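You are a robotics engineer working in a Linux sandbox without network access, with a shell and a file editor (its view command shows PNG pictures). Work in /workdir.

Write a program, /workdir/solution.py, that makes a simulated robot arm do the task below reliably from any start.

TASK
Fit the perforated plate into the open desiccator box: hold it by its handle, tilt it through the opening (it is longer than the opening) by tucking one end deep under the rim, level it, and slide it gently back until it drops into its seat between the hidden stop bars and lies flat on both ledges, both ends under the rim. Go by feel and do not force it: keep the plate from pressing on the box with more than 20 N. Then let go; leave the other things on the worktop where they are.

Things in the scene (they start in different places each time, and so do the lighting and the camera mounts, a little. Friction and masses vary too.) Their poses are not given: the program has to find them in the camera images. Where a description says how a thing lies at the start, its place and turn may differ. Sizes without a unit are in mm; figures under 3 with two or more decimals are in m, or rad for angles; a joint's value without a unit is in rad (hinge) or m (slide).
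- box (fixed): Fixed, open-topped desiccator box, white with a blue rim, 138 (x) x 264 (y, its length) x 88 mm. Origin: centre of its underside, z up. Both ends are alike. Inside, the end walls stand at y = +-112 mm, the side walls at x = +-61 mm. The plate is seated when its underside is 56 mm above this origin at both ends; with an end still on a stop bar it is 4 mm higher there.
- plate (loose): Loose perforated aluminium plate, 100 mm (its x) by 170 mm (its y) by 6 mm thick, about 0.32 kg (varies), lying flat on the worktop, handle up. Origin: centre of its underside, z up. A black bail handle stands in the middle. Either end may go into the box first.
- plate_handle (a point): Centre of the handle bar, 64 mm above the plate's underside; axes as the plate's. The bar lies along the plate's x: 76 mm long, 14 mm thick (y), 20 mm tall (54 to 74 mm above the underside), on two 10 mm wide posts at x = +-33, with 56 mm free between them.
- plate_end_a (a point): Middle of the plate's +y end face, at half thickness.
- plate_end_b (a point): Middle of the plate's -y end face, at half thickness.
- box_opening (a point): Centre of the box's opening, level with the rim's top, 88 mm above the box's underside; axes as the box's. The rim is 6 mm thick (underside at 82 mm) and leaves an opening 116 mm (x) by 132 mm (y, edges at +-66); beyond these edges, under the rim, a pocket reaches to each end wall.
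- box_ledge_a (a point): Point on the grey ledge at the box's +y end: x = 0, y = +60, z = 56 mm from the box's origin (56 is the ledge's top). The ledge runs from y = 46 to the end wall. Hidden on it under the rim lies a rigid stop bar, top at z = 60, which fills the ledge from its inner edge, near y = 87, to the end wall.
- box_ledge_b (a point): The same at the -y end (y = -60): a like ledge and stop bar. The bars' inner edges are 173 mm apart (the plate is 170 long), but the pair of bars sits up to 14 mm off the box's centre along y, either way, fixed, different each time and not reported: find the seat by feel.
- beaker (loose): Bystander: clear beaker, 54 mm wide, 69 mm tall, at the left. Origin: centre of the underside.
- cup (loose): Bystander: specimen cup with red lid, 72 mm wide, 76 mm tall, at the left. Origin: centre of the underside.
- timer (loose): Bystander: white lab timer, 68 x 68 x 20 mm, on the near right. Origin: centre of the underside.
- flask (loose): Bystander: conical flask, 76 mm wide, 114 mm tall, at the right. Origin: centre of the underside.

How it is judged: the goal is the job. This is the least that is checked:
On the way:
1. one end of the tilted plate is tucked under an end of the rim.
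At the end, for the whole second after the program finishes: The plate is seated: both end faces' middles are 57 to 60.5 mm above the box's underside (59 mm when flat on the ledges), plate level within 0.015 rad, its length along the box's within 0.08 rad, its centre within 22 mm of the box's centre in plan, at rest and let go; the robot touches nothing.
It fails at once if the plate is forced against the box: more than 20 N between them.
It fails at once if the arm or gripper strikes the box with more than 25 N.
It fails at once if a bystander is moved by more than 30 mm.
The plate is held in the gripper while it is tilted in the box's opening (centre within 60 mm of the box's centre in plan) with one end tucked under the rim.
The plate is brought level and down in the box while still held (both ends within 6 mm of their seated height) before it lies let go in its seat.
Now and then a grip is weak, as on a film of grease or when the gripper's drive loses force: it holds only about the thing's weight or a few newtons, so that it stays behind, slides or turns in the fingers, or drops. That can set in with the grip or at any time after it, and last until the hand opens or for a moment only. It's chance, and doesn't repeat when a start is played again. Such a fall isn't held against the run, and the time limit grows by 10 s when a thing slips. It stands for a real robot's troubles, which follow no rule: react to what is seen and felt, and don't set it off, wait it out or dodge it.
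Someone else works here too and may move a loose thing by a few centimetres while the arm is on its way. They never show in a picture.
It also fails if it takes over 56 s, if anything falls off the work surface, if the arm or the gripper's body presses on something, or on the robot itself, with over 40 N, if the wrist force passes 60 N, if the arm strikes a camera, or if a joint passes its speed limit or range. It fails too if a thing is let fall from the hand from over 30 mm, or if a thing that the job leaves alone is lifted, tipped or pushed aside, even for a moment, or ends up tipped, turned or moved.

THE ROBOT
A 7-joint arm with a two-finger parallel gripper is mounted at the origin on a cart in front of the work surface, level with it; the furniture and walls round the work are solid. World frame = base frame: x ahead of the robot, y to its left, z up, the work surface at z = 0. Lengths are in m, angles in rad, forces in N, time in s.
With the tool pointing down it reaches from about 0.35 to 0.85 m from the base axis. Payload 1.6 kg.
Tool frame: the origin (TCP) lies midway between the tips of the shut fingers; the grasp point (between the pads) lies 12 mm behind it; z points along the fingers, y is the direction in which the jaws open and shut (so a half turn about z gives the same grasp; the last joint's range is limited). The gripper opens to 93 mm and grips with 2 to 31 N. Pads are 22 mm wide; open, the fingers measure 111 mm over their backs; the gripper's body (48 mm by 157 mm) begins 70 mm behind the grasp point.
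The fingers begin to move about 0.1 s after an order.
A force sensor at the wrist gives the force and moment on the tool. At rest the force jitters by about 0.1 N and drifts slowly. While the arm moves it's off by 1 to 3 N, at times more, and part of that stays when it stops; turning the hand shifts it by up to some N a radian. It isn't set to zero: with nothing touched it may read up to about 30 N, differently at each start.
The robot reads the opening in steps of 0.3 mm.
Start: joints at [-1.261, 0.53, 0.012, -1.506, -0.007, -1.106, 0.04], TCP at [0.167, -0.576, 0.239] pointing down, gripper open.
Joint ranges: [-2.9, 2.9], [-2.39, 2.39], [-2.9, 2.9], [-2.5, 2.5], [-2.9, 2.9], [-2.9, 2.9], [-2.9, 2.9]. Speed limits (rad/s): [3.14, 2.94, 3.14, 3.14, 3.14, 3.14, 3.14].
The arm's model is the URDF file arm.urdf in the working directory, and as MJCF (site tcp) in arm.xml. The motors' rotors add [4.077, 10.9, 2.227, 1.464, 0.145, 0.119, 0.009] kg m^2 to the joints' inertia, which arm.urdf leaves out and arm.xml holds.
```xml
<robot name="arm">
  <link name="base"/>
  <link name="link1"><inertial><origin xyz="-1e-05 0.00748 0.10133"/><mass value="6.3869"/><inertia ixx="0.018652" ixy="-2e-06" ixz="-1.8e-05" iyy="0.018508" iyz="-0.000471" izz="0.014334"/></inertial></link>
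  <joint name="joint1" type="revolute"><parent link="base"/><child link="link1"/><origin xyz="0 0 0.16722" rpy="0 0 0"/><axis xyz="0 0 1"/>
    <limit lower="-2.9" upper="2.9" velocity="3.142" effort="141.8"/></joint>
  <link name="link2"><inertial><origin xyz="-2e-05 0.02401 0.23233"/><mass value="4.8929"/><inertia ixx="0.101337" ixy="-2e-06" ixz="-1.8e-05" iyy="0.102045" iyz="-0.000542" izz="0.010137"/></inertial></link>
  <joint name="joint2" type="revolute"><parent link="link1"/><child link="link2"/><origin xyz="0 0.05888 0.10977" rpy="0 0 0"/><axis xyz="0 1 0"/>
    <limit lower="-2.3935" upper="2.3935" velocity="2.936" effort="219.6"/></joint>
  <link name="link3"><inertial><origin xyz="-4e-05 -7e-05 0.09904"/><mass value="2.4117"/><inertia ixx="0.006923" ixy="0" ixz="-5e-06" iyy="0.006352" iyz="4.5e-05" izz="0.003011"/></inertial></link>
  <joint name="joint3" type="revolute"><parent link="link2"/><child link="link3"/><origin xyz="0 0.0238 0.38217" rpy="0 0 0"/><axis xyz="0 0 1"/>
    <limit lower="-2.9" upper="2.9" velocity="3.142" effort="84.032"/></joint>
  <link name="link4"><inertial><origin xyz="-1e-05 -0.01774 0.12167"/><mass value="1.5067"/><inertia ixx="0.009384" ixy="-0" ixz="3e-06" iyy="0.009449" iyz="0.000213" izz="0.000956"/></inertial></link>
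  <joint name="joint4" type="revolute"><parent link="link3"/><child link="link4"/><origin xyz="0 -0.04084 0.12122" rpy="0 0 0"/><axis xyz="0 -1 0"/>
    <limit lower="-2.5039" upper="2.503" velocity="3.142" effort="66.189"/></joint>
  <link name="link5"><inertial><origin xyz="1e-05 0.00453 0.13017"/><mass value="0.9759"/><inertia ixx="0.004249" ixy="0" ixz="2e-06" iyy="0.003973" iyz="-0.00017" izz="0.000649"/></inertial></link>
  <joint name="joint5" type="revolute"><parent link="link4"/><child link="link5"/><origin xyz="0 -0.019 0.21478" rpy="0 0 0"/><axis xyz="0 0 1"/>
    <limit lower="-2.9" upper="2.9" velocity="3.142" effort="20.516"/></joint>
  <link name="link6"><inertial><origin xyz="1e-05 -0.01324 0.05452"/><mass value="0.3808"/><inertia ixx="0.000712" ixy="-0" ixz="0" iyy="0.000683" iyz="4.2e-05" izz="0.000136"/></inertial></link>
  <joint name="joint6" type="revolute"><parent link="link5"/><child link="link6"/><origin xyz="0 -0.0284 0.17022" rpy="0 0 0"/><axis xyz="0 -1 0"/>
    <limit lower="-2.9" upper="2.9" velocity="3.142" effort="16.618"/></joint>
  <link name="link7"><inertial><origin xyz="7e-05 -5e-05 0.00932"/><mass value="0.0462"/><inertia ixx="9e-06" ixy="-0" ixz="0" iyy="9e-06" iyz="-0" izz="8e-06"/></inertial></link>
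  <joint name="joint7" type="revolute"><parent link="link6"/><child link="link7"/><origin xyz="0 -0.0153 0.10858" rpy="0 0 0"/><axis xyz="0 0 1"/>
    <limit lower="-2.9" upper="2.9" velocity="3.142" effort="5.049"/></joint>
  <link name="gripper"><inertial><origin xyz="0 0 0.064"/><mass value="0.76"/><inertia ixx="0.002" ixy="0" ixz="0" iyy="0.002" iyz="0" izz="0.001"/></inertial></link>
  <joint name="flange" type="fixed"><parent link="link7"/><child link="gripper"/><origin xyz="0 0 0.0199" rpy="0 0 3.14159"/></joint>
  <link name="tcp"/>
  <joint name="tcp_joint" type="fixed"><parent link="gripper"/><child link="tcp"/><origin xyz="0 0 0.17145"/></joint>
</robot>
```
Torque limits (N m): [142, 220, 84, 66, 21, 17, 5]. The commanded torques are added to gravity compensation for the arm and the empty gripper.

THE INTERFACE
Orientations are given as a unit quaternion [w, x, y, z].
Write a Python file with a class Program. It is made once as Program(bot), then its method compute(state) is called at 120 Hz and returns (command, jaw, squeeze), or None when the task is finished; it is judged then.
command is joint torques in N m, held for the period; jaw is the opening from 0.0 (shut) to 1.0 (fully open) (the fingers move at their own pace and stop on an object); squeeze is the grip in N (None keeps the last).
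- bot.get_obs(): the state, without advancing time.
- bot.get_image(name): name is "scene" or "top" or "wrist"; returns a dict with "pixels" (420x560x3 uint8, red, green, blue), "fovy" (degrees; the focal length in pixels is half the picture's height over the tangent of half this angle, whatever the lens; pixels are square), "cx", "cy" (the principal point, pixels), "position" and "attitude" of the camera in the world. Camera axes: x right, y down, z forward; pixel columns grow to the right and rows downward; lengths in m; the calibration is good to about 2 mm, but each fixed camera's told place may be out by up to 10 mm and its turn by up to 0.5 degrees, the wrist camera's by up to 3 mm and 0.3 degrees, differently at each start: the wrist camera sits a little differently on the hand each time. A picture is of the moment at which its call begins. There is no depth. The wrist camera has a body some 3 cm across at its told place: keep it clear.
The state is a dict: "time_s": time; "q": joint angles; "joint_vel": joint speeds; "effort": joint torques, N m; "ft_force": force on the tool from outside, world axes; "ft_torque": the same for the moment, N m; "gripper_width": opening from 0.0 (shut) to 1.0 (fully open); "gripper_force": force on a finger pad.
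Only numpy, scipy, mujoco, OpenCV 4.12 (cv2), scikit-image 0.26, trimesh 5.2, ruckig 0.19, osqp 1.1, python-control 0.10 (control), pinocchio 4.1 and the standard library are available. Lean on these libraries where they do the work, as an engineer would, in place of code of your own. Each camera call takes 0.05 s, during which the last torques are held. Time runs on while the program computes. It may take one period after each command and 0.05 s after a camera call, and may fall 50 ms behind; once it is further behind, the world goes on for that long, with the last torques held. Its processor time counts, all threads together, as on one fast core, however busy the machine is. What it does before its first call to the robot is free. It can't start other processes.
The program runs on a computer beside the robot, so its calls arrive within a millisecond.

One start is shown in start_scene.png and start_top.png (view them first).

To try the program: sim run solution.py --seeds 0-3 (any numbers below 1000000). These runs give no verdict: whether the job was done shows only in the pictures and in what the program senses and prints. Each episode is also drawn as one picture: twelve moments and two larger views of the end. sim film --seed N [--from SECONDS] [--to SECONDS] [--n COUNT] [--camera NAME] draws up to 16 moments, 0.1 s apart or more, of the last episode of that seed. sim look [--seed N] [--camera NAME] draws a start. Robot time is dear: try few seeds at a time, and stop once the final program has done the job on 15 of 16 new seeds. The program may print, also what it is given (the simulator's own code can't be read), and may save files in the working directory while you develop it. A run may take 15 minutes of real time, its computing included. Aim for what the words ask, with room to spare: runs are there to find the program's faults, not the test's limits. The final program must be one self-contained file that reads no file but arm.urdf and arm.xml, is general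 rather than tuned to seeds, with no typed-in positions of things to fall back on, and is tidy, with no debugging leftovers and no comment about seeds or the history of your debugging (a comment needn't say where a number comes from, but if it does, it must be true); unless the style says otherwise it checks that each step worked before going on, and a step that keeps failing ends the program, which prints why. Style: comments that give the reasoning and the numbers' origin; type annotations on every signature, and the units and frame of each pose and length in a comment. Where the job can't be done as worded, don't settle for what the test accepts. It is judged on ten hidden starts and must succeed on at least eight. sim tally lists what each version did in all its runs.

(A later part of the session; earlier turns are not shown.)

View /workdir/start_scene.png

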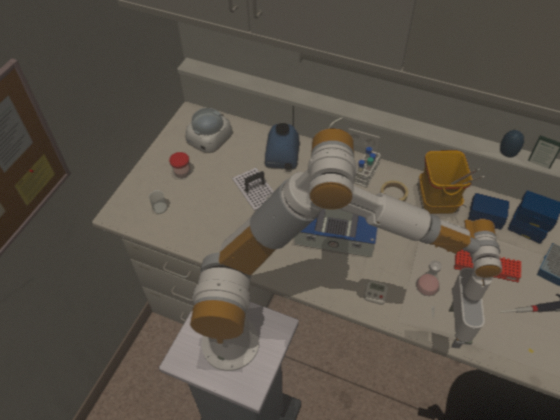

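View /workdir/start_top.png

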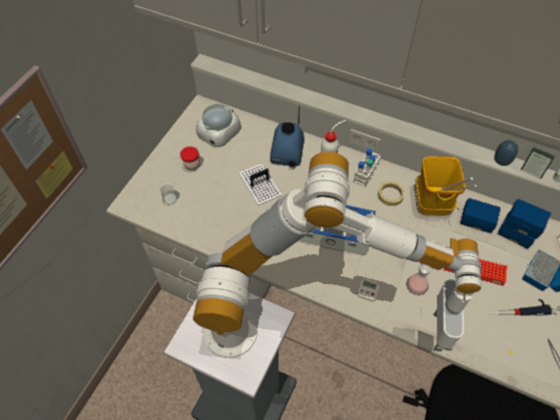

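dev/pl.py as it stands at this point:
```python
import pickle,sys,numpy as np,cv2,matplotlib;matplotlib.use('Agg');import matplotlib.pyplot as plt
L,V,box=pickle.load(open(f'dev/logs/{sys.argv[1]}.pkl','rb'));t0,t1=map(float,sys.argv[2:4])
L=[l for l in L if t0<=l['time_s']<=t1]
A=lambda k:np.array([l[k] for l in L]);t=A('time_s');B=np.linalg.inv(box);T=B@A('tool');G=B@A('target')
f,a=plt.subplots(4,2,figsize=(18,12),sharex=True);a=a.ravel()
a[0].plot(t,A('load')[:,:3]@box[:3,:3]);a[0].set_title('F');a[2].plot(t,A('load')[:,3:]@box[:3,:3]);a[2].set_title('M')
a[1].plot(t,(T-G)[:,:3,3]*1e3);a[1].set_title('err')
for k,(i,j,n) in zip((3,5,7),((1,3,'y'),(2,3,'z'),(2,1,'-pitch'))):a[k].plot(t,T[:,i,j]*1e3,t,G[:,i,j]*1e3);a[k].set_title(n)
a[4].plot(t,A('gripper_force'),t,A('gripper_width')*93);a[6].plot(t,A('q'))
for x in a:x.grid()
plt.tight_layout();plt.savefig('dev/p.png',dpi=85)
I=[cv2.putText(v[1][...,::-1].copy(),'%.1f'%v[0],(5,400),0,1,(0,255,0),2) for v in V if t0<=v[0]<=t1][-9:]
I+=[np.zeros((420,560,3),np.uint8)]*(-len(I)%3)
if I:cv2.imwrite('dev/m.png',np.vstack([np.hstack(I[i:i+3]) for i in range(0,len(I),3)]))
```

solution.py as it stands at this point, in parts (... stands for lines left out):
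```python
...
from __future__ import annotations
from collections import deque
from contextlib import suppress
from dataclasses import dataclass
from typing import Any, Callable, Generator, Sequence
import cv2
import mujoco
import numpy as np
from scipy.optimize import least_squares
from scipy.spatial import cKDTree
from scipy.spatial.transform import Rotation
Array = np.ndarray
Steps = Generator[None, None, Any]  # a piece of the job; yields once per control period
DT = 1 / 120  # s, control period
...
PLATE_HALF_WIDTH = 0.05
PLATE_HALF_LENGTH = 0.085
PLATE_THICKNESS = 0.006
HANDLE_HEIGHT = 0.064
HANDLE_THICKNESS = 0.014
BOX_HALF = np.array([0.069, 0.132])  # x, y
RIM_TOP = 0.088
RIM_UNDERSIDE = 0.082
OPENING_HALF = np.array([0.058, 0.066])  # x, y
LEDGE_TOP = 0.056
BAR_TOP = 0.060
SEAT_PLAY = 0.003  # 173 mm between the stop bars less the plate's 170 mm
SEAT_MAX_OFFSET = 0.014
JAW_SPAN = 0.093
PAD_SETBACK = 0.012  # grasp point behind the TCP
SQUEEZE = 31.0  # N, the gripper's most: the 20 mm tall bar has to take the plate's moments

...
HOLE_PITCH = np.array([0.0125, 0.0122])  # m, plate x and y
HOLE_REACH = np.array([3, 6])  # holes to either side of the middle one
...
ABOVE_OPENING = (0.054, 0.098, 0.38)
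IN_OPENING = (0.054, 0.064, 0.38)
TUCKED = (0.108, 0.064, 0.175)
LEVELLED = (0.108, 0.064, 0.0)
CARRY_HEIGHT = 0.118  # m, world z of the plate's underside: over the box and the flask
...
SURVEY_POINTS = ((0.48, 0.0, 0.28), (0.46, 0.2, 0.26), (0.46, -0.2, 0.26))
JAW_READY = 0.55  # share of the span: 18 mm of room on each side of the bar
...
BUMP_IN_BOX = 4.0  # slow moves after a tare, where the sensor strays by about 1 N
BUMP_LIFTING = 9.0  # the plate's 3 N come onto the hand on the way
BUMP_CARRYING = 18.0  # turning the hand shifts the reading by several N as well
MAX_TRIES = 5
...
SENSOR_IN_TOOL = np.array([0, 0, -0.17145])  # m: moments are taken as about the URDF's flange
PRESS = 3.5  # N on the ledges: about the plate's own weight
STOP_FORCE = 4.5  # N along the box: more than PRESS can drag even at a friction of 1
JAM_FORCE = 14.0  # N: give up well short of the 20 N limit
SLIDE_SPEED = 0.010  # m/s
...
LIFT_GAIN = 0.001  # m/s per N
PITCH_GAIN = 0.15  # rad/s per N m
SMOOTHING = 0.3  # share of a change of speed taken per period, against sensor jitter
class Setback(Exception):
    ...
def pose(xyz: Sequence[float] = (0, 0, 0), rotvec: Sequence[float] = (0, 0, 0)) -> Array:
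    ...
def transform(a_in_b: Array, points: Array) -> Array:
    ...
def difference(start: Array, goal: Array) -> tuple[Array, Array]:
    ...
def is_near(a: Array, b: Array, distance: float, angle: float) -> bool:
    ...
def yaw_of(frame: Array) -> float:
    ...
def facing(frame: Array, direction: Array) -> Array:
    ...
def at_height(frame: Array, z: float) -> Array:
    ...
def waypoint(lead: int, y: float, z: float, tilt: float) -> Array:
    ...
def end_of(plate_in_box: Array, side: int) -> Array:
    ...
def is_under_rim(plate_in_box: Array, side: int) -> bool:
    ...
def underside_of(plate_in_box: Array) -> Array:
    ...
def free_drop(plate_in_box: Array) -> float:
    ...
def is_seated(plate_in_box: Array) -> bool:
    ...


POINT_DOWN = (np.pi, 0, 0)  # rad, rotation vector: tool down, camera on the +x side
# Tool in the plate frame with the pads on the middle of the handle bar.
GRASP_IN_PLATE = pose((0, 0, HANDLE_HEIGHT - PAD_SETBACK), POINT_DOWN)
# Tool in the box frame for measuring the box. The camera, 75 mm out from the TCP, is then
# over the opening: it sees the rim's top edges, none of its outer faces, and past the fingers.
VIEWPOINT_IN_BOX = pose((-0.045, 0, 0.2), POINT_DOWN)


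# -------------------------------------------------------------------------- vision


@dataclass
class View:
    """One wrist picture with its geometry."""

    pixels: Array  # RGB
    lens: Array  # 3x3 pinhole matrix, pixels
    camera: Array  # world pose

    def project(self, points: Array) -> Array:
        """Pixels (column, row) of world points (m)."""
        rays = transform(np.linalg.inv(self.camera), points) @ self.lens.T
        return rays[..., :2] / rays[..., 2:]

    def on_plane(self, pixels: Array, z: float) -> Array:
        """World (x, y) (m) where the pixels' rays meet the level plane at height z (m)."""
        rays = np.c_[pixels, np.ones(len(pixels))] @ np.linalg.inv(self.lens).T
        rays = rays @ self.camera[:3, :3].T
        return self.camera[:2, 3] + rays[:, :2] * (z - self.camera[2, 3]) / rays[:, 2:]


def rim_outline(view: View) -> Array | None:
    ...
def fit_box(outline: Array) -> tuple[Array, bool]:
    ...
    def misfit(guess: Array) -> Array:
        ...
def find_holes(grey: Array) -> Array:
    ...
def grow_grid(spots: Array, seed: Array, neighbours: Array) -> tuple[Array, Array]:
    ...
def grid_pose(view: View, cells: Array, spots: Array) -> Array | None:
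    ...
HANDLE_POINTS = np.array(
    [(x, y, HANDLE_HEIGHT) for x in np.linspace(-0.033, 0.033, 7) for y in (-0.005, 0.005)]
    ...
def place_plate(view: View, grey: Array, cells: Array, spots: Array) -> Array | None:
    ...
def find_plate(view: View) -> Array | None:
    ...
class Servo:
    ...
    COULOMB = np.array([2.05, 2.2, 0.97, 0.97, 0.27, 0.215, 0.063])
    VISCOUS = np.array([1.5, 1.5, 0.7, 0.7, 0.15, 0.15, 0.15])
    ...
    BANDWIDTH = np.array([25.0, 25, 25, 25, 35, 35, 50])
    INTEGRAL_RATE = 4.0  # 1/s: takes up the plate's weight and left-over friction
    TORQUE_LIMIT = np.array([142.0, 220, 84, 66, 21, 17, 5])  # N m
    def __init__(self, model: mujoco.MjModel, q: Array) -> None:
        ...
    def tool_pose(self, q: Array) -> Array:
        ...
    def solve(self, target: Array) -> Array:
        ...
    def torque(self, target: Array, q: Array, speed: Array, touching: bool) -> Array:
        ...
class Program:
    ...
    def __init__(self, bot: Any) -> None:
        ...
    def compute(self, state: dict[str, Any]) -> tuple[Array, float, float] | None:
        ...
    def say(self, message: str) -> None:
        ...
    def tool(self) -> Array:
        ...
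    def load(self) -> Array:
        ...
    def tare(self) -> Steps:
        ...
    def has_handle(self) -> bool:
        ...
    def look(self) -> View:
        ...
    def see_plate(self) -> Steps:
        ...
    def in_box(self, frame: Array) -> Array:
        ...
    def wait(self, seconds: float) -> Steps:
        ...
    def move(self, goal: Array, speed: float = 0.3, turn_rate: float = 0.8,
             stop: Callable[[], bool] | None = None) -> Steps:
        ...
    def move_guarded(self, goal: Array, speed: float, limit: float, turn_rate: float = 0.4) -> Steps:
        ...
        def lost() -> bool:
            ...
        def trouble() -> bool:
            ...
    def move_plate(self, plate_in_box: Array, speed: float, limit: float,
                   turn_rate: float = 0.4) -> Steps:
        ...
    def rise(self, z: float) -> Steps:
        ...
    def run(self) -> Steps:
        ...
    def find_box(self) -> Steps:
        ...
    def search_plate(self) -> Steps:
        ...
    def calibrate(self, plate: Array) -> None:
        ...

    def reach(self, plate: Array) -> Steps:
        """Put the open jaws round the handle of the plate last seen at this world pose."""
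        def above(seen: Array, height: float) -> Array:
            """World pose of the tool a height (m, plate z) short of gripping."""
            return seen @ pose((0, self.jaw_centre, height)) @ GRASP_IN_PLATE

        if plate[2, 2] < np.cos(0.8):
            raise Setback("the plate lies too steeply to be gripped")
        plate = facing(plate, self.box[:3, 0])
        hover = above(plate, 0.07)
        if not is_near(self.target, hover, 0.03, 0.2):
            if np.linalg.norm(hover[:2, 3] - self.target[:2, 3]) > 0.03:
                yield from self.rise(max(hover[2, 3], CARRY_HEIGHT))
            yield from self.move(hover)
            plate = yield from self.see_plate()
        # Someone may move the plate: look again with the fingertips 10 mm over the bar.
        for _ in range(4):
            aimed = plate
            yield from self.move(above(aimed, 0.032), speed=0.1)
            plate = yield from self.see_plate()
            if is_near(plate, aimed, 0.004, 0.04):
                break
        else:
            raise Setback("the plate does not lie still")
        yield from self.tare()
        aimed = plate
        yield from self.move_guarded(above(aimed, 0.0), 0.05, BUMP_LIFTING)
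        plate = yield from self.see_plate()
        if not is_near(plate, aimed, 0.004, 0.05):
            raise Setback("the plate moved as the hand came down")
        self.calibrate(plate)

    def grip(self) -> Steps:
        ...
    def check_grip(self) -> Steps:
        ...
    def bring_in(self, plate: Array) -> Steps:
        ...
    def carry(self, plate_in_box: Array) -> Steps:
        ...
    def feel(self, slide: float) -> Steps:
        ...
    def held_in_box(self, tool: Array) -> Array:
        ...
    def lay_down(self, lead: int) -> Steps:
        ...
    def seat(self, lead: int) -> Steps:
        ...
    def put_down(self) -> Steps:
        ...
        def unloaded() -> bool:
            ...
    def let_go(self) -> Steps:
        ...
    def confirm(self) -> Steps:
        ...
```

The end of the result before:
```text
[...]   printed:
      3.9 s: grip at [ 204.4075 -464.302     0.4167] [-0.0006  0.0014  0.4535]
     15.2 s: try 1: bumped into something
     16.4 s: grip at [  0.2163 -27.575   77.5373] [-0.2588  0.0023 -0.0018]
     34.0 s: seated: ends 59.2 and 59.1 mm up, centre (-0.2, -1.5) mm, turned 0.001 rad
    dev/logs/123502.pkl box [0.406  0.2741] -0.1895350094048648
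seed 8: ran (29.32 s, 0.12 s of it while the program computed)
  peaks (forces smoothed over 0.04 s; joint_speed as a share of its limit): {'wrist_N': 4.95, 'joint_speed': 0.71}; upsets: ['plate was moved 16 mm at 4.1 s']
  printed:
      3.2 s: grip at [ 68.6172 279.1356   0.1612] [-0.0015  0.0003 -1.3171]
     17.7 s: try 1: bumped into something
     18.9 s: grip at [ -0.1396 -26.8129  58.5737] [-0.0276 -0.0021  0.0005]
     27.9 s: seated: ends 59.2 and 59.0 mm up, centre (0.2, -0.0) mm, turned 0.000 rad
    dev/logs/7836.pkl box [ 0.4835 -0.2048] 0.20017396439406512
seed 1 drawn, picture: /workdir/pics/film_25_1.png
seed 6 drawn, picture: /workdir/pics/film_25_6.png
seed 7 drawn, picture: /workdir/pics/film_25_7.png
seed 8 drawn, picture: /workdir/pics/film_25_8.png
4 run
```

```bash
cd /workdir; cp dev/logs/123029.pkl dev/logs/edge1.pkl; python dev/pl.py edge1 9 15.6
```

View /workdir/dev/m.png

View /workdir/dev/p.png

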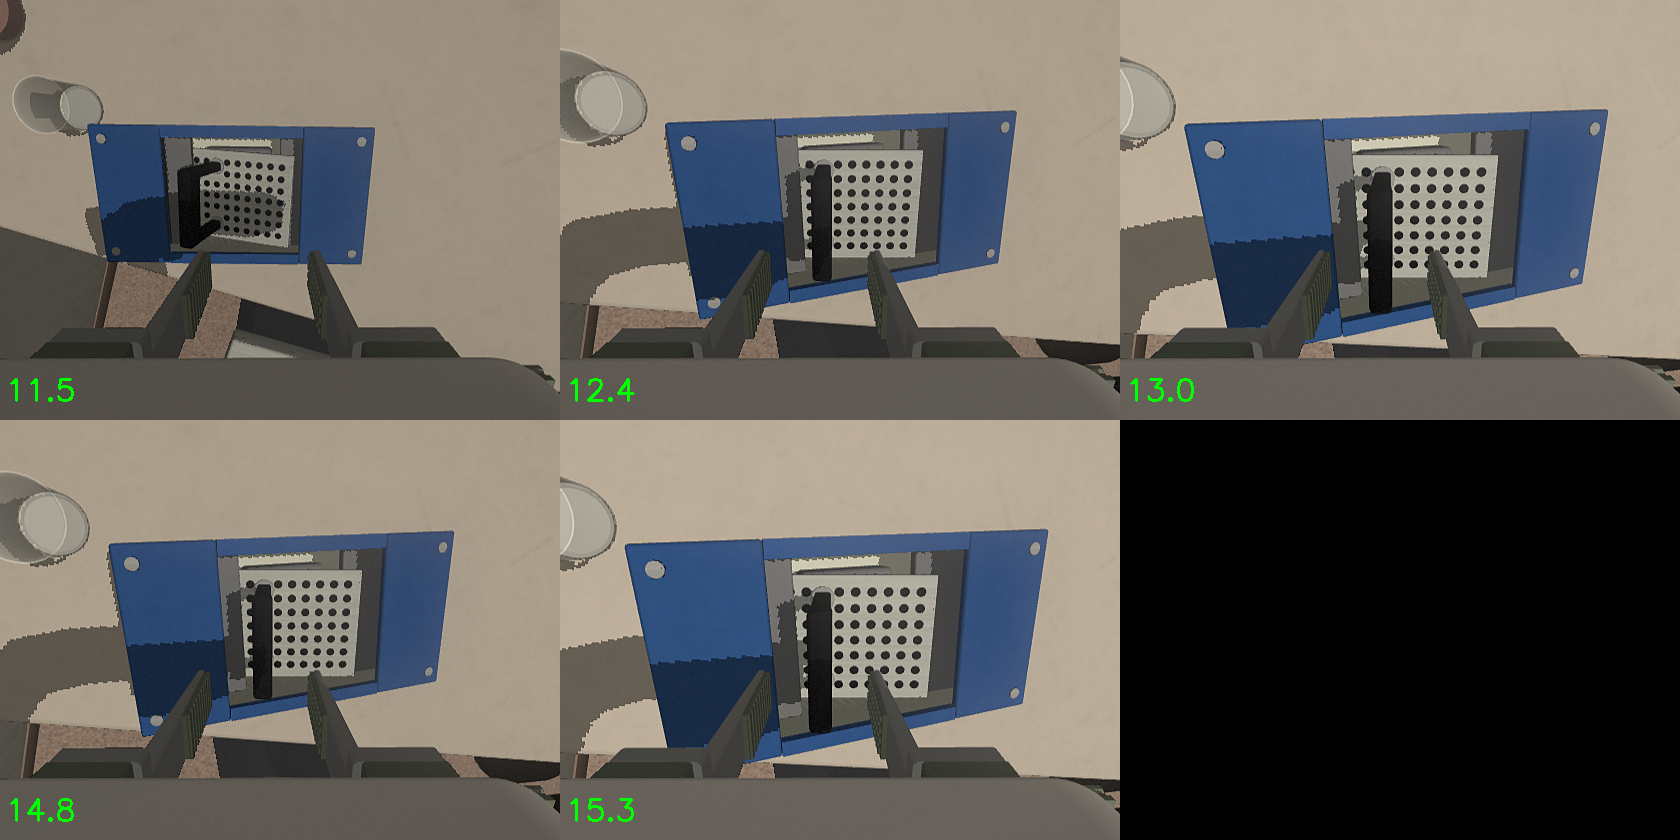

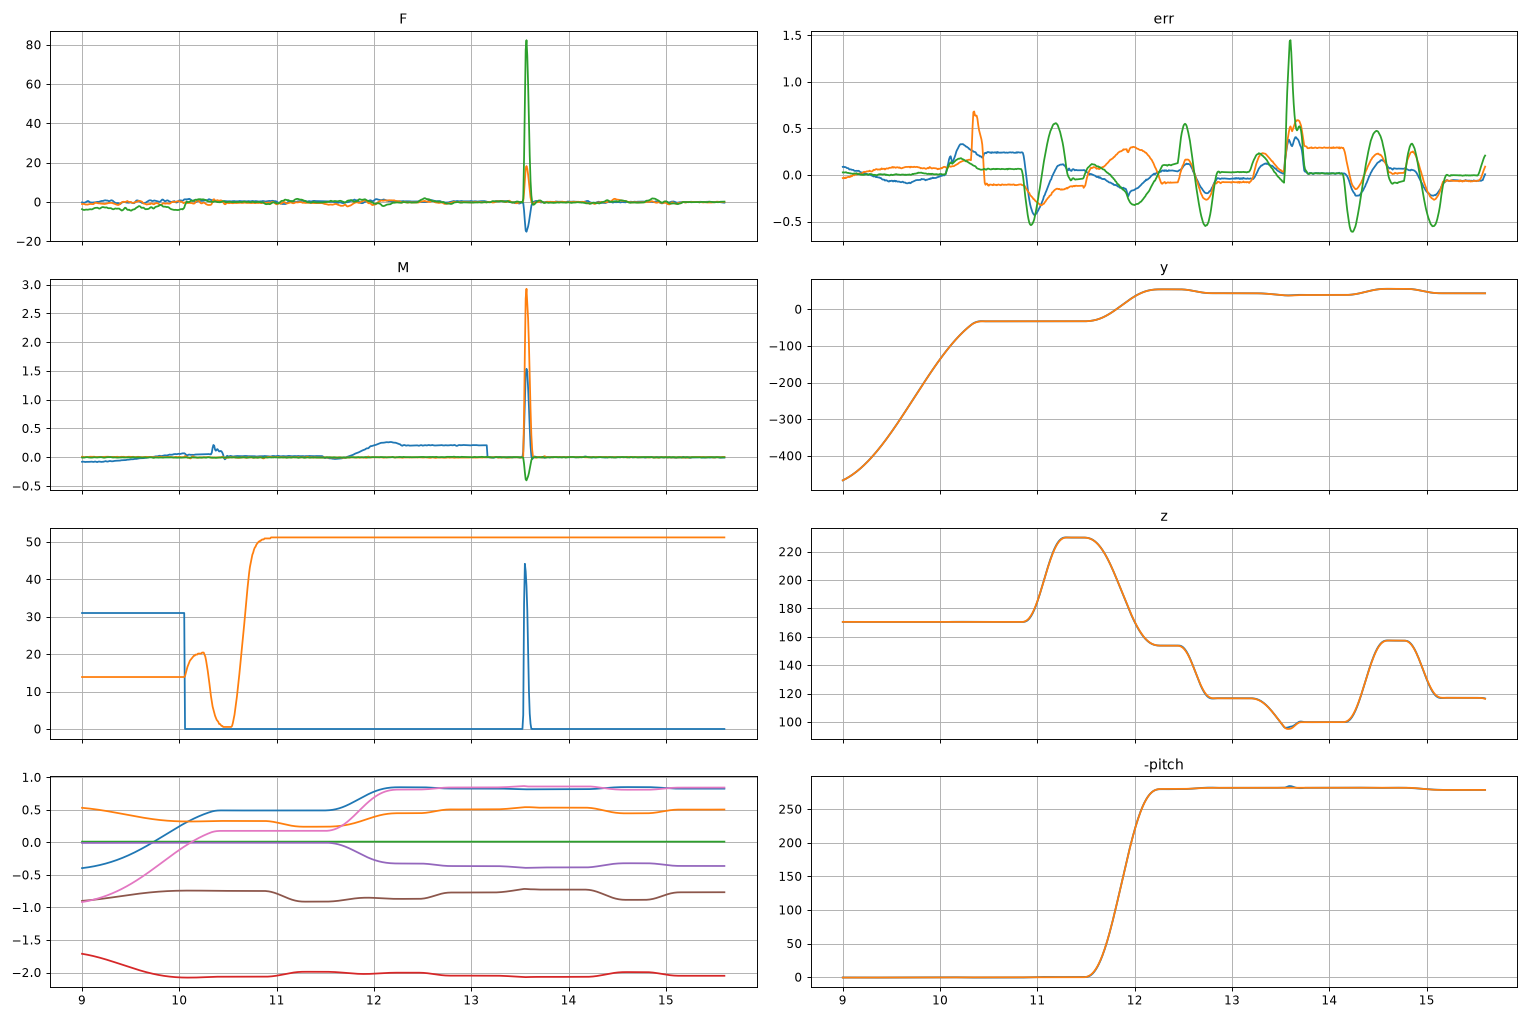

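```bash
cd /workdir; python - <<'E'
s=open('solution.py').read()
def rep(a,b):
    global s
    assert s.count(a)==1,a
    s=s.replace(a,b)
rep("LEDGE_TOP = 0.056\n","LEDGE_EDGE = 0.046  # y\nLEDGE_TOP = 0.056\n")
rep('''VIEWPOINT_IN_BOX = pose((-0.045, 0, 0.2), POINT_DOWN)
''','''VIEWPOINT_IN_BOX = pose((-0.045, 0, 0.2), POINT_DOWN)
# Corners (m, tool frame) of the fingertips at JAW_READY and of the gripper body's near face.
HAND_CORNERS = np.array([(i * x, j * y, z) for i in (-1, 1) for j in (-1, 1)
                         for x, y, z in ((0.011, 0.035, 0.0), (0.024, 0.079, -0.082))])


def check_retrievable(plate_in_box: Array) -> None:
    """Raise a setback if a fallen plate cannot be picked up without striking or forcing."""
    if plate_in_box[2, 2] < np.cos(0.8):
        raise Setback("the plate lies too steeply to be gripped")
    for side in (1, -1):
        x, y, z = np.abs(end_of(plate_in_box, side))
        if x < BOX_HALF[0] and LEDGE_EDGE < y < BOX_HALF[1] and z < LEDGE_TOP - PLATE_THICKNESS:
            raise Setback("the plate has fallen into the box and is caught under a ledge")
    margin = 0.005  # m
    corners = transform(plate_in_box @ GRASP_IN_PLATE, HAND_CORNERS)
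    plan = np.abs(corners[:, :2])
    at_rim = (plan < BOX_HALF + margin).all(axis=1) & (plan > OPENING_HALF - margin).any(axis=1)
    if (corners[:, 2] < np.where(at_rim, RIM_TOP, 0.0) + margin).any():
        raise Setback("the handle cannot be reached without striking the box or the worktop")
''')
rep('''            """World pose of the tool a height (m, plate z) short of gripping."""
''','''            """World pose of the tool a height (m, plate z) short of a grip that is safe."""
            check_retrievable(self.in_box(seen))
''')
rep('''        if plate[2, 2] < np.cos(0.8):
            raise Setback("the plate lies too steeply to be gripped")
        plate = facing''','''        plate = facing''')
rep("above(aimed, 0.0), 0.05,","above(aimed, 0.0), 0.025,")
open('solution.py','w').write(s)
import solution as S
for p,r in [((-7.8,21.9,36.1),(-.284,0,-.036)),((.2,-27.6,77.5),(-.259,0,0)),((0,-26.8,58.6),(-.028,0,0)),((28,-51,88),(0,0,0)),((0,14,56),(0,0,0)),((0,185,0),(0,0,1.57)),((1.5,3.2,75.1),(-.18,0,0))]:
    try:S.check_retrievable(S.pose(S.np.array(p)/1e3,r));print(p,'ok')
    except S.Setback as e:print(p,e)
E
sim run solution.py --seeds 100-107 | grep -v drawn
```

```text
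(-7.8, 21.9, 36.1) the plate has fallen into the box and is caught under a ledge
(0.2, -27.6, 77.5) ok
(0, -26.8, 58.6) ok
(28, -51, 88) ok
(0, 14, 56) ok
(0, 185, 0) ok
(1.5, 3.2, 75.1) ok
seed 100: ran (27.34 s)
  peaks (forces smoothed over 0.04 s; joint_speed as a share of its limit): {'wrist_N': 4.49, 'joint_speed': 0.48}
  printed:
     26.0 s: seated: ends 59.0 and 59.0 mm up, centre (0.1, -8.8) mm, turned 0.002 rad
seed 101: ran (26.57 s)
  peaks (forces smoothed over 0.04 s; joint_speed as a share of its limit): {'wrist_N': 4.45, 'joint_speed': 0.47}
  printed:
     25.3 s: seated: ends 59.0 and 59.0 mm up, centre (0.2, -7.9) mm, turned 0.001 rad
seed 102: ran (27.31 s)
  peaks (forces smoothed over 0.04 s; joint_speed as a share of its limit): {'wrist_N': 4.29, 'joint_speed': 0.48}; upsets: ['plate was moved 26 mm at 5.0 s']
  printed:
     26.0 s: seated: ends 59.0 and 58.9 mm up, centre (-0.1, -7.1) mm, turned -0.001 rad
seed 103: ran (26.72 s)
  peaks (forces smoothed over 0.04 s; joint_speed as a share of its limit): {'wrist_N': 4.56, 'joint_speed': 0.76}; upsets: ['plate was moved 18 mm at 4.1 s']
  printed:
     25.4 s: seated: ends 59.1 and 58.9 mm up, centre (0.3, -1.9) mm, turned 0.000 rad
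seed 104: ran (24.57 s)
  peaks (forces smoothed over 0.04 s; joint_speed as a share of its limit): {'wrist_N': 4.45, 'joint_speed': 0.48}
  printed:
     23.3 s: seated: ends 59.0 and 59.0 mm up, centre (0.4, 9.1) mm, turned 0.002 rad
seed 105: ran (24.56 s)
  peaks (forces smoothed over 0.04 s; joint_speed as a share of its limit): {'wrist_N': 4.57, 'joint_speed': 0.48}; upsets: ['plate was moved 29 mm at 3.6 s']
  printed:
     23.3 s: seated: ends 58.9 and 59.0 mm up, centre (-0.0, -6.2) mm, turned -0.001 rad
seed 106: ran (28.6 s)
  peaks (forces smoothed over 0.04 s; joint_speed as a share of its limit): {'wrist_N': 4.51, 'joint_speed': 0.69}
  printed:
     27.3 s: seated: ends 59.0 and 58.9 mm up, centre (-0.1, -13.0) mm, turned 0.003 rad
seed 107: ran (27.47 s)
  peaks (forces smoothed over 0.04 s; joint_speed as a share of its limit): {'wrist_N': 4.82, 'joint_speed': 0.47}
  printed:
     26.2 s: seated: ends 58.9 and 59.0 mm up, centre (-0.1, 8.5) mm, turned -0.001 rad
8 run
```

```bash
cd /workdir; sed -n '1,205p' solution.py; awk 'length>100{print FNR": "length}' solution.py; cp $(ls -t pics/film_*_106.png | head -1) dev/m.png; sim tally
```

View /workdir/dev/m.png

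```text
"""Fit the perforated plate into the desiccator box.

The wrist camera finds the box by its blue rim and the plate by its grid of holes.
The grid gives the plate's full pose, also in the hand, so the plate can be tucked
under the rim and levelled without touching, and a slip shows. The hidden seat is
then found by feel. After a setback the plate is put down, looked for and gripped
afresh, and the job goes on from wherever the plate lies.

Units are m, rad, s, N and N m. A pose is a 4x4 matrix; `a_in_b` is the pose of
frame a in frame b, and any other pose is in the world (base) frame. Frames:
  tool   origin at the TCP, z along the fingers, y along the jaws' travel
  camera x right, y down, z forward
  plate  origin at the centre of its underside, y along its length, z up
  box    origin at the centre of its underside, y along its length, z up
Plate and box look the same after a half turn, so their x axes are always taken to
point the same way as the tool's. "Lead" (+1 or -1) is the y end that goes in first.
"""
from __future__ import annotations

from collections import deque
from contextlib import suppress
from dataclasses import dataclass
from typing import Any, Callable, Generator, Sequence

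import cv2
import mujoco
import numpy as np
from scipy.optimize import least_squares
from scipy.spatial import cKDTree
from scipy.spatial.transform import Rotation

Array = np.ndarray
Steps = Generator[None, None, Any]  # a piece of the job; yields once per control period

DT = 1 / 120  # s, control period

# Sizes from the task description (m, each in the thing's own frame).
PLATE_HALF_WIDTH = 0.05
PLATE_HALF_LENGTH = 0.085
PLATE_THICKNESS = 0.006
HANDLE_HEIGHT = 0.064
HANDLE_THICKNESS = 0.014
BOX_HALF = np.array([0.069, 0.132])  # x, y
RIM_TOP = 0.088
RIM_UNDERSIDE = 0.082
OPENING_HALF = np.array([0.058, 0.066])  # x, y
LEDGE_EDGE = 0.046  # y
LEDGE_TOP = 0.056
BAR_TOP = 0.060
SEAT_PLAY = 0.003  # 173 mm between the stop bars less the plate's 170 mm
SEAT_MAX_OFFSET = 0.014
JAW_SPAN = 0.093
PAD_SETBACK = 0.012  # grasp point behind the TCP
SQUEEZE = 31.0  # N, the gripper's most: the 20 mm tall bar has to take the plate's moments

# The holes, measured by a fit over several wrist pictures: 7 x 13, centred on the plate.
HOLE_PITCH = np.array([0.0125, 0.0122])  # m, plate x and y
HOLE_REACH = np.array([3, 6])  # holes to either side of the middle one

# Way in, as (y, z) of the lead end's lower edge in the box frame (m) and tilt (rad).
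# z = 64 mm is 4 mm over the stop bar. y = 108 mm is 4 mm short of the end wall and
# leaves the other end 4 mm inside the opening; there a tilt of 0.175 puts the plate
# about 5 mm under one end of the rim and 5 mm over the other.
ABOVE_OPENING = (0.054, 0.098, 0.38)
IN_OPENING = (0.054, 0.064, 0.38)
TUCKED = (0.108, 0.064, 0.175)
LEVELLED = (0.108, 0.064, 0.0)

CARRY_HEIGHT = 0.118  # m, world z of the plate's underside: over the box and the flask
# TCP places (m, world) from which the wrist camera covers the reachable worktop while
# the arm stays clear of the wall cabinets (seen to start near x = 0.65, z = 0.57).
SURVEY_POINTS = ((0.48, 0.0, 0.28), (0.46, 0.2, 0.26), (0.46, -0.2, 0.26))
JAW_READY = 0.55  # share of the span: 18 mm of room on each side of the bar
# Forces (N) at which a move counts as having bumped into something.
BUMP_IN_BOX = 4.0  # slow moves after a tare, where the sensor strays by about 1 N
BUMP_LIFTING = 9.0  # the plate's 3 N come onto the hand on the way
BUMP_CARRYING = 18.0  # turning the hand shifts the reading by several N as well
MAX_TRIES = 5

# Going by feel.
SENSOR_IN_TOOL = np.array([0, 0, -0.17145])  # m: moments are taken as about the URDF's flange
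PRESS = 3.5  # N on the ledges: about the plate's own weight
STOP_FORCE = 4.5  # N along the box: more than PRESS can drag even at a friction of 1
JAM_FORCE = 14.0  # N: give up well short of the 20 N limit
SLIDE_SPEED = 0.010  # m/s
# Gains chosen on a model of the arm and the contact, which is still stable at twice these.
LIFT_GAIN = 0.001  # m/s per N
PITCH_GAIN = 0.15  # rad/s per N m
SMOOTHING = 0.3  # share of a change of speed taken per period, against sensor jitter


class Setback(Exception):
    """A step did not work; the message says why."""


# ------------------------------------------------------------------------ geometry


def pose(xyz: Sequence[float] = (0, 0, 0), rotvec: Sequence[float] = (0, 0, 0)) -> Array:
    """Pose from a position (m) and a rotation vector (rad), both in the parent frame."""
    out = np.eye(4)
    out[:3, :3] = Rotation.from_rotvec(rotvec).as_matrix()
    out[:3, 3] = xyz
    return out


def transform(a_in_b: Array, points: Array) -> Array:
    """Points (m) given in frame a, expressed in frame b."""
    return points @ a_in_b[:3, :3].T + a_in_b[:3, 3]


def difference(start: Array, goal: Array) -> tuple[Array, Array]:
    """Shift (m) and rotation vector (rad) from one pose to another, in their parent frame."""
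    turn = Rotation.from_matrix(goal[:3, :3] @ start[:3, :3].T).as_rotvec()
    return goal[:3, 3] - start[:3, 3], turn


def is_near(a: Array, b: Array, distance: float, angle: float) -> bool:
    """Whether two poses in one frame agree within a distance (m) and an angle (rad)."""
    shift, turn = difference(a, b)
    return bool(np.linalg.norm(shift) < distance and np.linalg.norm(turn) < angle)


def yaw_of(frame: Array) -> float:
    """Heading (rad) of a pose's x axis about its parent's z axis."""
    return float(np.arctan2(frame[1, 0], frame[0, 0]))


def facing(frame: Array, direction: Array) -> Array:
    """The pose or its half turn about its own z, whichever has x along the world direction."""
    return frame if frame[:3, 0] @ direction >= 0 else frame @ pose(rotvec=(0, 0, np.pi))


def at_height(frame: Array, z: float) -> Array:
    """The same world pose at another height z (m)."""
    return pose((0, 0, z - frame[2, 3])) @ frame


def waypoint(lead: int, y: float, z: float, tilt: float) -> Array:
    """Plate in the box frame, its lead edge at (lead * y, z) (m) and dipped by tilt (rad)."""
    edge_in_box = pose((0, lead * y, z), (-lead * tilt, 0, 0))
    return edge_in_box @ pose((0, -lead * PLATE_HALF_LENGTH, 0))


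def end_of(plate_in_box: Array, side: int) -> Array:
    """Middle of the plate's +y or -y end face (m, box frame)."""
    return transform(plate_in_box, np.array([0, side * PLATE_HALF_LENGTH, PLATE_THICKNESS / 2]))


def is_under_rim(plate_in_box: Array, side: int) -> bool:
    """Whether that end is in its pocket, or within 2 mm of it, so that it cannot be lifted."""
    x, y, z = end_of(plate_in_box, side)
    return bool(abs(x) < BOX_HALF[0] and z < RIM_UNDERSIDE
                and OPENING_HALF[1] - 0.002 < side * y < BOX_HALF[1])


def underside_of(plate_in_box: Array) -> Array:
    """Points all over the plate's underside (m, box frame)."""
    x, y = np.meshgrid(np.linspace(-1, 1, 21), np.linspace(-1, 1, 69))
    points = np.c_[PLATE_HALF_WIDTH * x.ravel(), PLATE_HALF_LENGTH * y.ravel(), np.zeros(x.size)]
    return transform(plate_in_box, points)


def free_drop(plate_in_box: Array) -> float:
    """How far (m) the plate can surely go down before it meets worktop, rim or stop bar."""
    points = underside_of(plate_in_box)
    plan, z = np.abs(points[:, :2]), points[:, 2]
    outside = (plan > BOX_HALF).any(axis=1)
    over_rim = (plan > OPENING_HALF).any(axis=1) & (z > RIM_UNDERSIDE)
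    ground = np.select([outside, over_rim], [0.0, RIM_TOP], BAR_TOP)
    return max(0.0, float((z - ground).min()))


def is_seated(plate_in_box: Array) -> bool:
    """Whether both ends are down. One end on a stop bar would tilt the plate by 0.024 rad."""
    tilt, height = plate_in_box[2, 1], plate_in_box[2, 3]
    return bool(abs(tilt) < 0.012 and abs(height - LEDGE_TOP) < 0.002)


POINT_DOWN = (np.pi, 0, 0)  # rad, rotation vector: tool down, camera on the +x side
# Tool in the plate frame with the pads on the middle of the handle bar.
GRASP_IN_PLATE = pose((0, 0, HANDLE_HEIGHT - PAD_SETBACK), POINT_DOWN)
# Tool in the box frame for measuring the box. The camera, 75 mm out from the TCP, is then
# over the opening: it sees the rim's top edges, none of its outer faces, and past the fingers.
VIEWPOINT_IN_BOX = pose((-0.045, 0, 0.2), POINT_DOWN)
# Corners (m, tool frame) of the fingertips at JAW_READY and of the gripper body's near face.
HAND_CORNERS = np.array([(i * x, j * y, z) for i in (-1, 1) for j in (-1, 1)
                         for x, y, z in ((0.011, 0.035, 0.0), (0.024, 0.079, -0.082))])


def check_retrievable(plate_in_box: Array) -> None:
    """Raise a setback if a fallen plate cannot be picked up without striking or forcing."""
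    if plate_in_box[2, 2] < np.cos(0.8):
        raise Setback("the plate lies too steeply to be gripped")
    for side in (1, -1):
        x, y, z = np.abs(end_of(plate_in_box, side))
        if x < BOX_HALF[0] and LEDGE_EDGE < y < BOX_HALF[1] and z < LEDGE_TOP - PLATE_THICKNESS:
            raise Setback("the plate has fallen into the box and is caught under a ledge")
    margin = 0.005  # m
    corners = transform(plate_in_box @ GRASP_IN_PLATE, HAND_CORNERS)
    plan = np.abs(corners[:, :2])
    at_rim = (plan < BOX_HALF + margin).all(axis=1) & (plan > OPENING_HALF - margin).any(axis=1)
    if (corners[:, 2] < np.where(at_rim, RIM_TOP, 0.0) + margin).any():
        raise Setback("the handle cannot be reached without striking the box or the worktop")

286: 101
540: 101
599: 102
724: 104
version 1, dev/probe0.py: 1 runs, on seeds 0; peak wrist force 0 N, highest fall 0 mm, largest shift of a thing to be left alone 0 mm
version 2, dev/probe1.py: 1 runs, on seeds 0; peak wrist force 1 N, highest fall 0 mm, largest shift of a thing to be left alone 0 mm
version 3, dev/t.py: 1 runs, on seeds 0; peak wrist force 9 N, highest fall 0 mm, largest shift of a thing to be left alone 0 mm
version 4, dev/t.py: 4 runs, on seeds 1-4; peak wrist force 4 N, highest fall 0 mm, largest shift of a thing to be left alone 0 mm
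version 5, dev/t.py: 8 runs, on seeds 1,5-11; peak wrist force 4 N, highest fall 0 mm, largest shift of a thing to be left alone 0 mm
version 6, dev/drop_test.py: 6 runs, on seeds 1,5-9; peak wrist force 11 N, highest fall 99 mm, largest shift of a thing to be left alone 0 mm
version 7, dev/drop_test.py: 4 runs, on seeds 1,6-8; peak wrist force 58 N, highest fall 18 mm, largest shift of a thing to be left alone 0 mm
version 8, solution.py as it stands: 8 runs, on seeds 100-107; peak wrist force 5 N, highest fall 0 mm, largest shift of a thing to be left alone 0 mm
```

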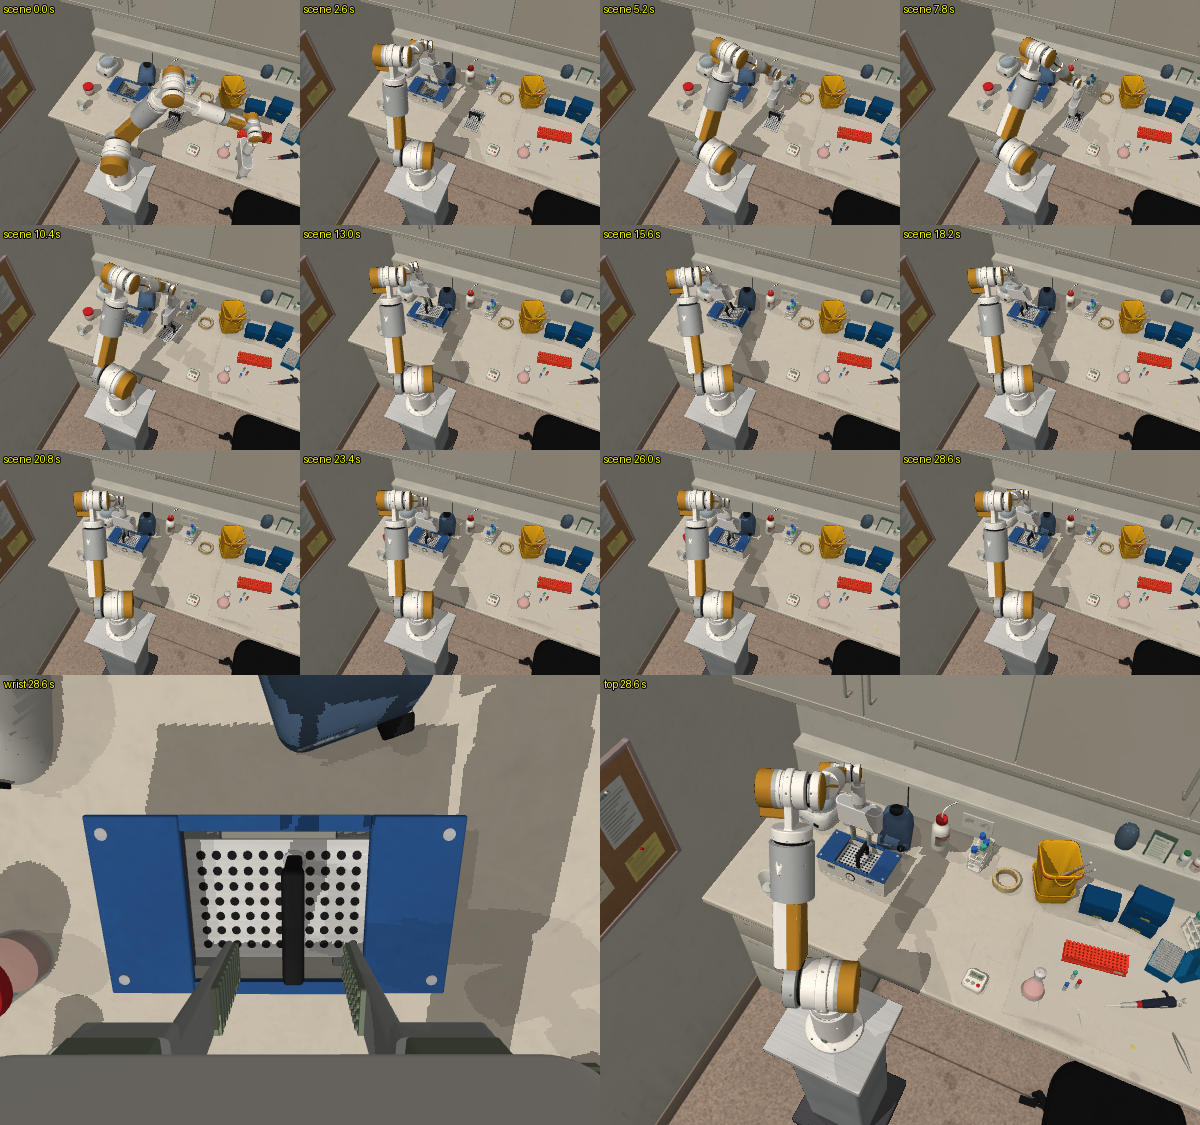

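```bash
cd /workdir; sim run solution.py --seeds 108-115 | grep -v drawn; sim tally | tail -1
```

```text
seed 108: ran (26.21 s)
  peaks (forces smoothed over 0.04 s; joint_speed as a share of its limit): {'wrist_N': 4.48, 'joint_speed': 0.53}; upsets: ['plate was moved 27 mm at 3.9 s']
  printed:
     24.9 s: seated: ends 58.9 and 59.2 mm up, centre (-0.1, 3.1) mm, turned -0.001 rad
seed 109: ran (23.76 s)
  peaks (forces smoothed over 0.04 s; joint_speed as a share of its limit): {'wrist_N': 4.4, 'joint_speed': 0.48}
  printed:
     22.5 s: seated: ends 59.1 and 58.9 mm up, centre (-0.1, 14.1) mm, turned 0.002 rad
seed 110: ran (26.77 s)
  peaks (forces smoothed over 0.04 s; joint_speed as a share of its limit): {'wrist_N': 4.3, 'joint_speed': 0.48}
  printed:
     25.5 s: seated: ends 58.9 and 59.0 mm up, centre (0.0, -2.1) mm, turned 0.001 rad
seed 111: ran (26.07 s)
  peaks (forces smoothed over 0.04 s; joint_speed as a share of its limit): {'wrist_N': 4.21, 'joint_speed': 0.47}
  printed:
     24.8 s: seated: ends 59.1 and 59.0 mm up, centre (0.2, -8.5) mm, turned -0.001 rad
seed 112: ran (26.7 s)
  peaks (forces smoothed over 0.04 s; joint_speed as a share of its limit): {'wrist_N': 4.32, 'joint_speed': 0.55}
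  printed:
     25.4 s: seated: ends 58.9 and 59.0 mm up, centre (-0.4, 6.0) mm, turned -0.001 rad
seed 113: ran (26.67 s)
  peaks (forces smoothed over 0.04 s; joint_speed as a share of its limit): {'wrist_N': 4.37, 'joint_speed': 0.48}
  printed:
     25.4 s: seated: ends 59.1 and 59.0 mm up, centre (0.0, 6.4) mm, turned -0.001 rad
seed 114: ran (27.45 s)
  peaks (forces smoothed over 0.04 s; joint_speed as a share of its limit): {'wrist_N': 4.21, 'joint_speed': 0.77}
  printed:
     26.1 s: seated: ends 59.0 and 58.9 mm up, centre (0.3, -11.3) mm, turned 0.001 rad
seed 115: ran (25.45 s)
  peaks (forces smoothed over 0.04 s; joint_speed as a share of its limit): {'wrist_N': 4.24, 'joint_speed': 0.58}
  printed:
     24.1 s: seated: ends 58.9 and 59.0 mm up, centre (0.1, -2.2) mm, turned 0.001 rad
8 run
version 8, solution.py as it stands: 16 runs, on seeds 100-115; peak wrist force 5 N, highest fall 0 mm, largest shift of a thing to be left alone 0 mm
```

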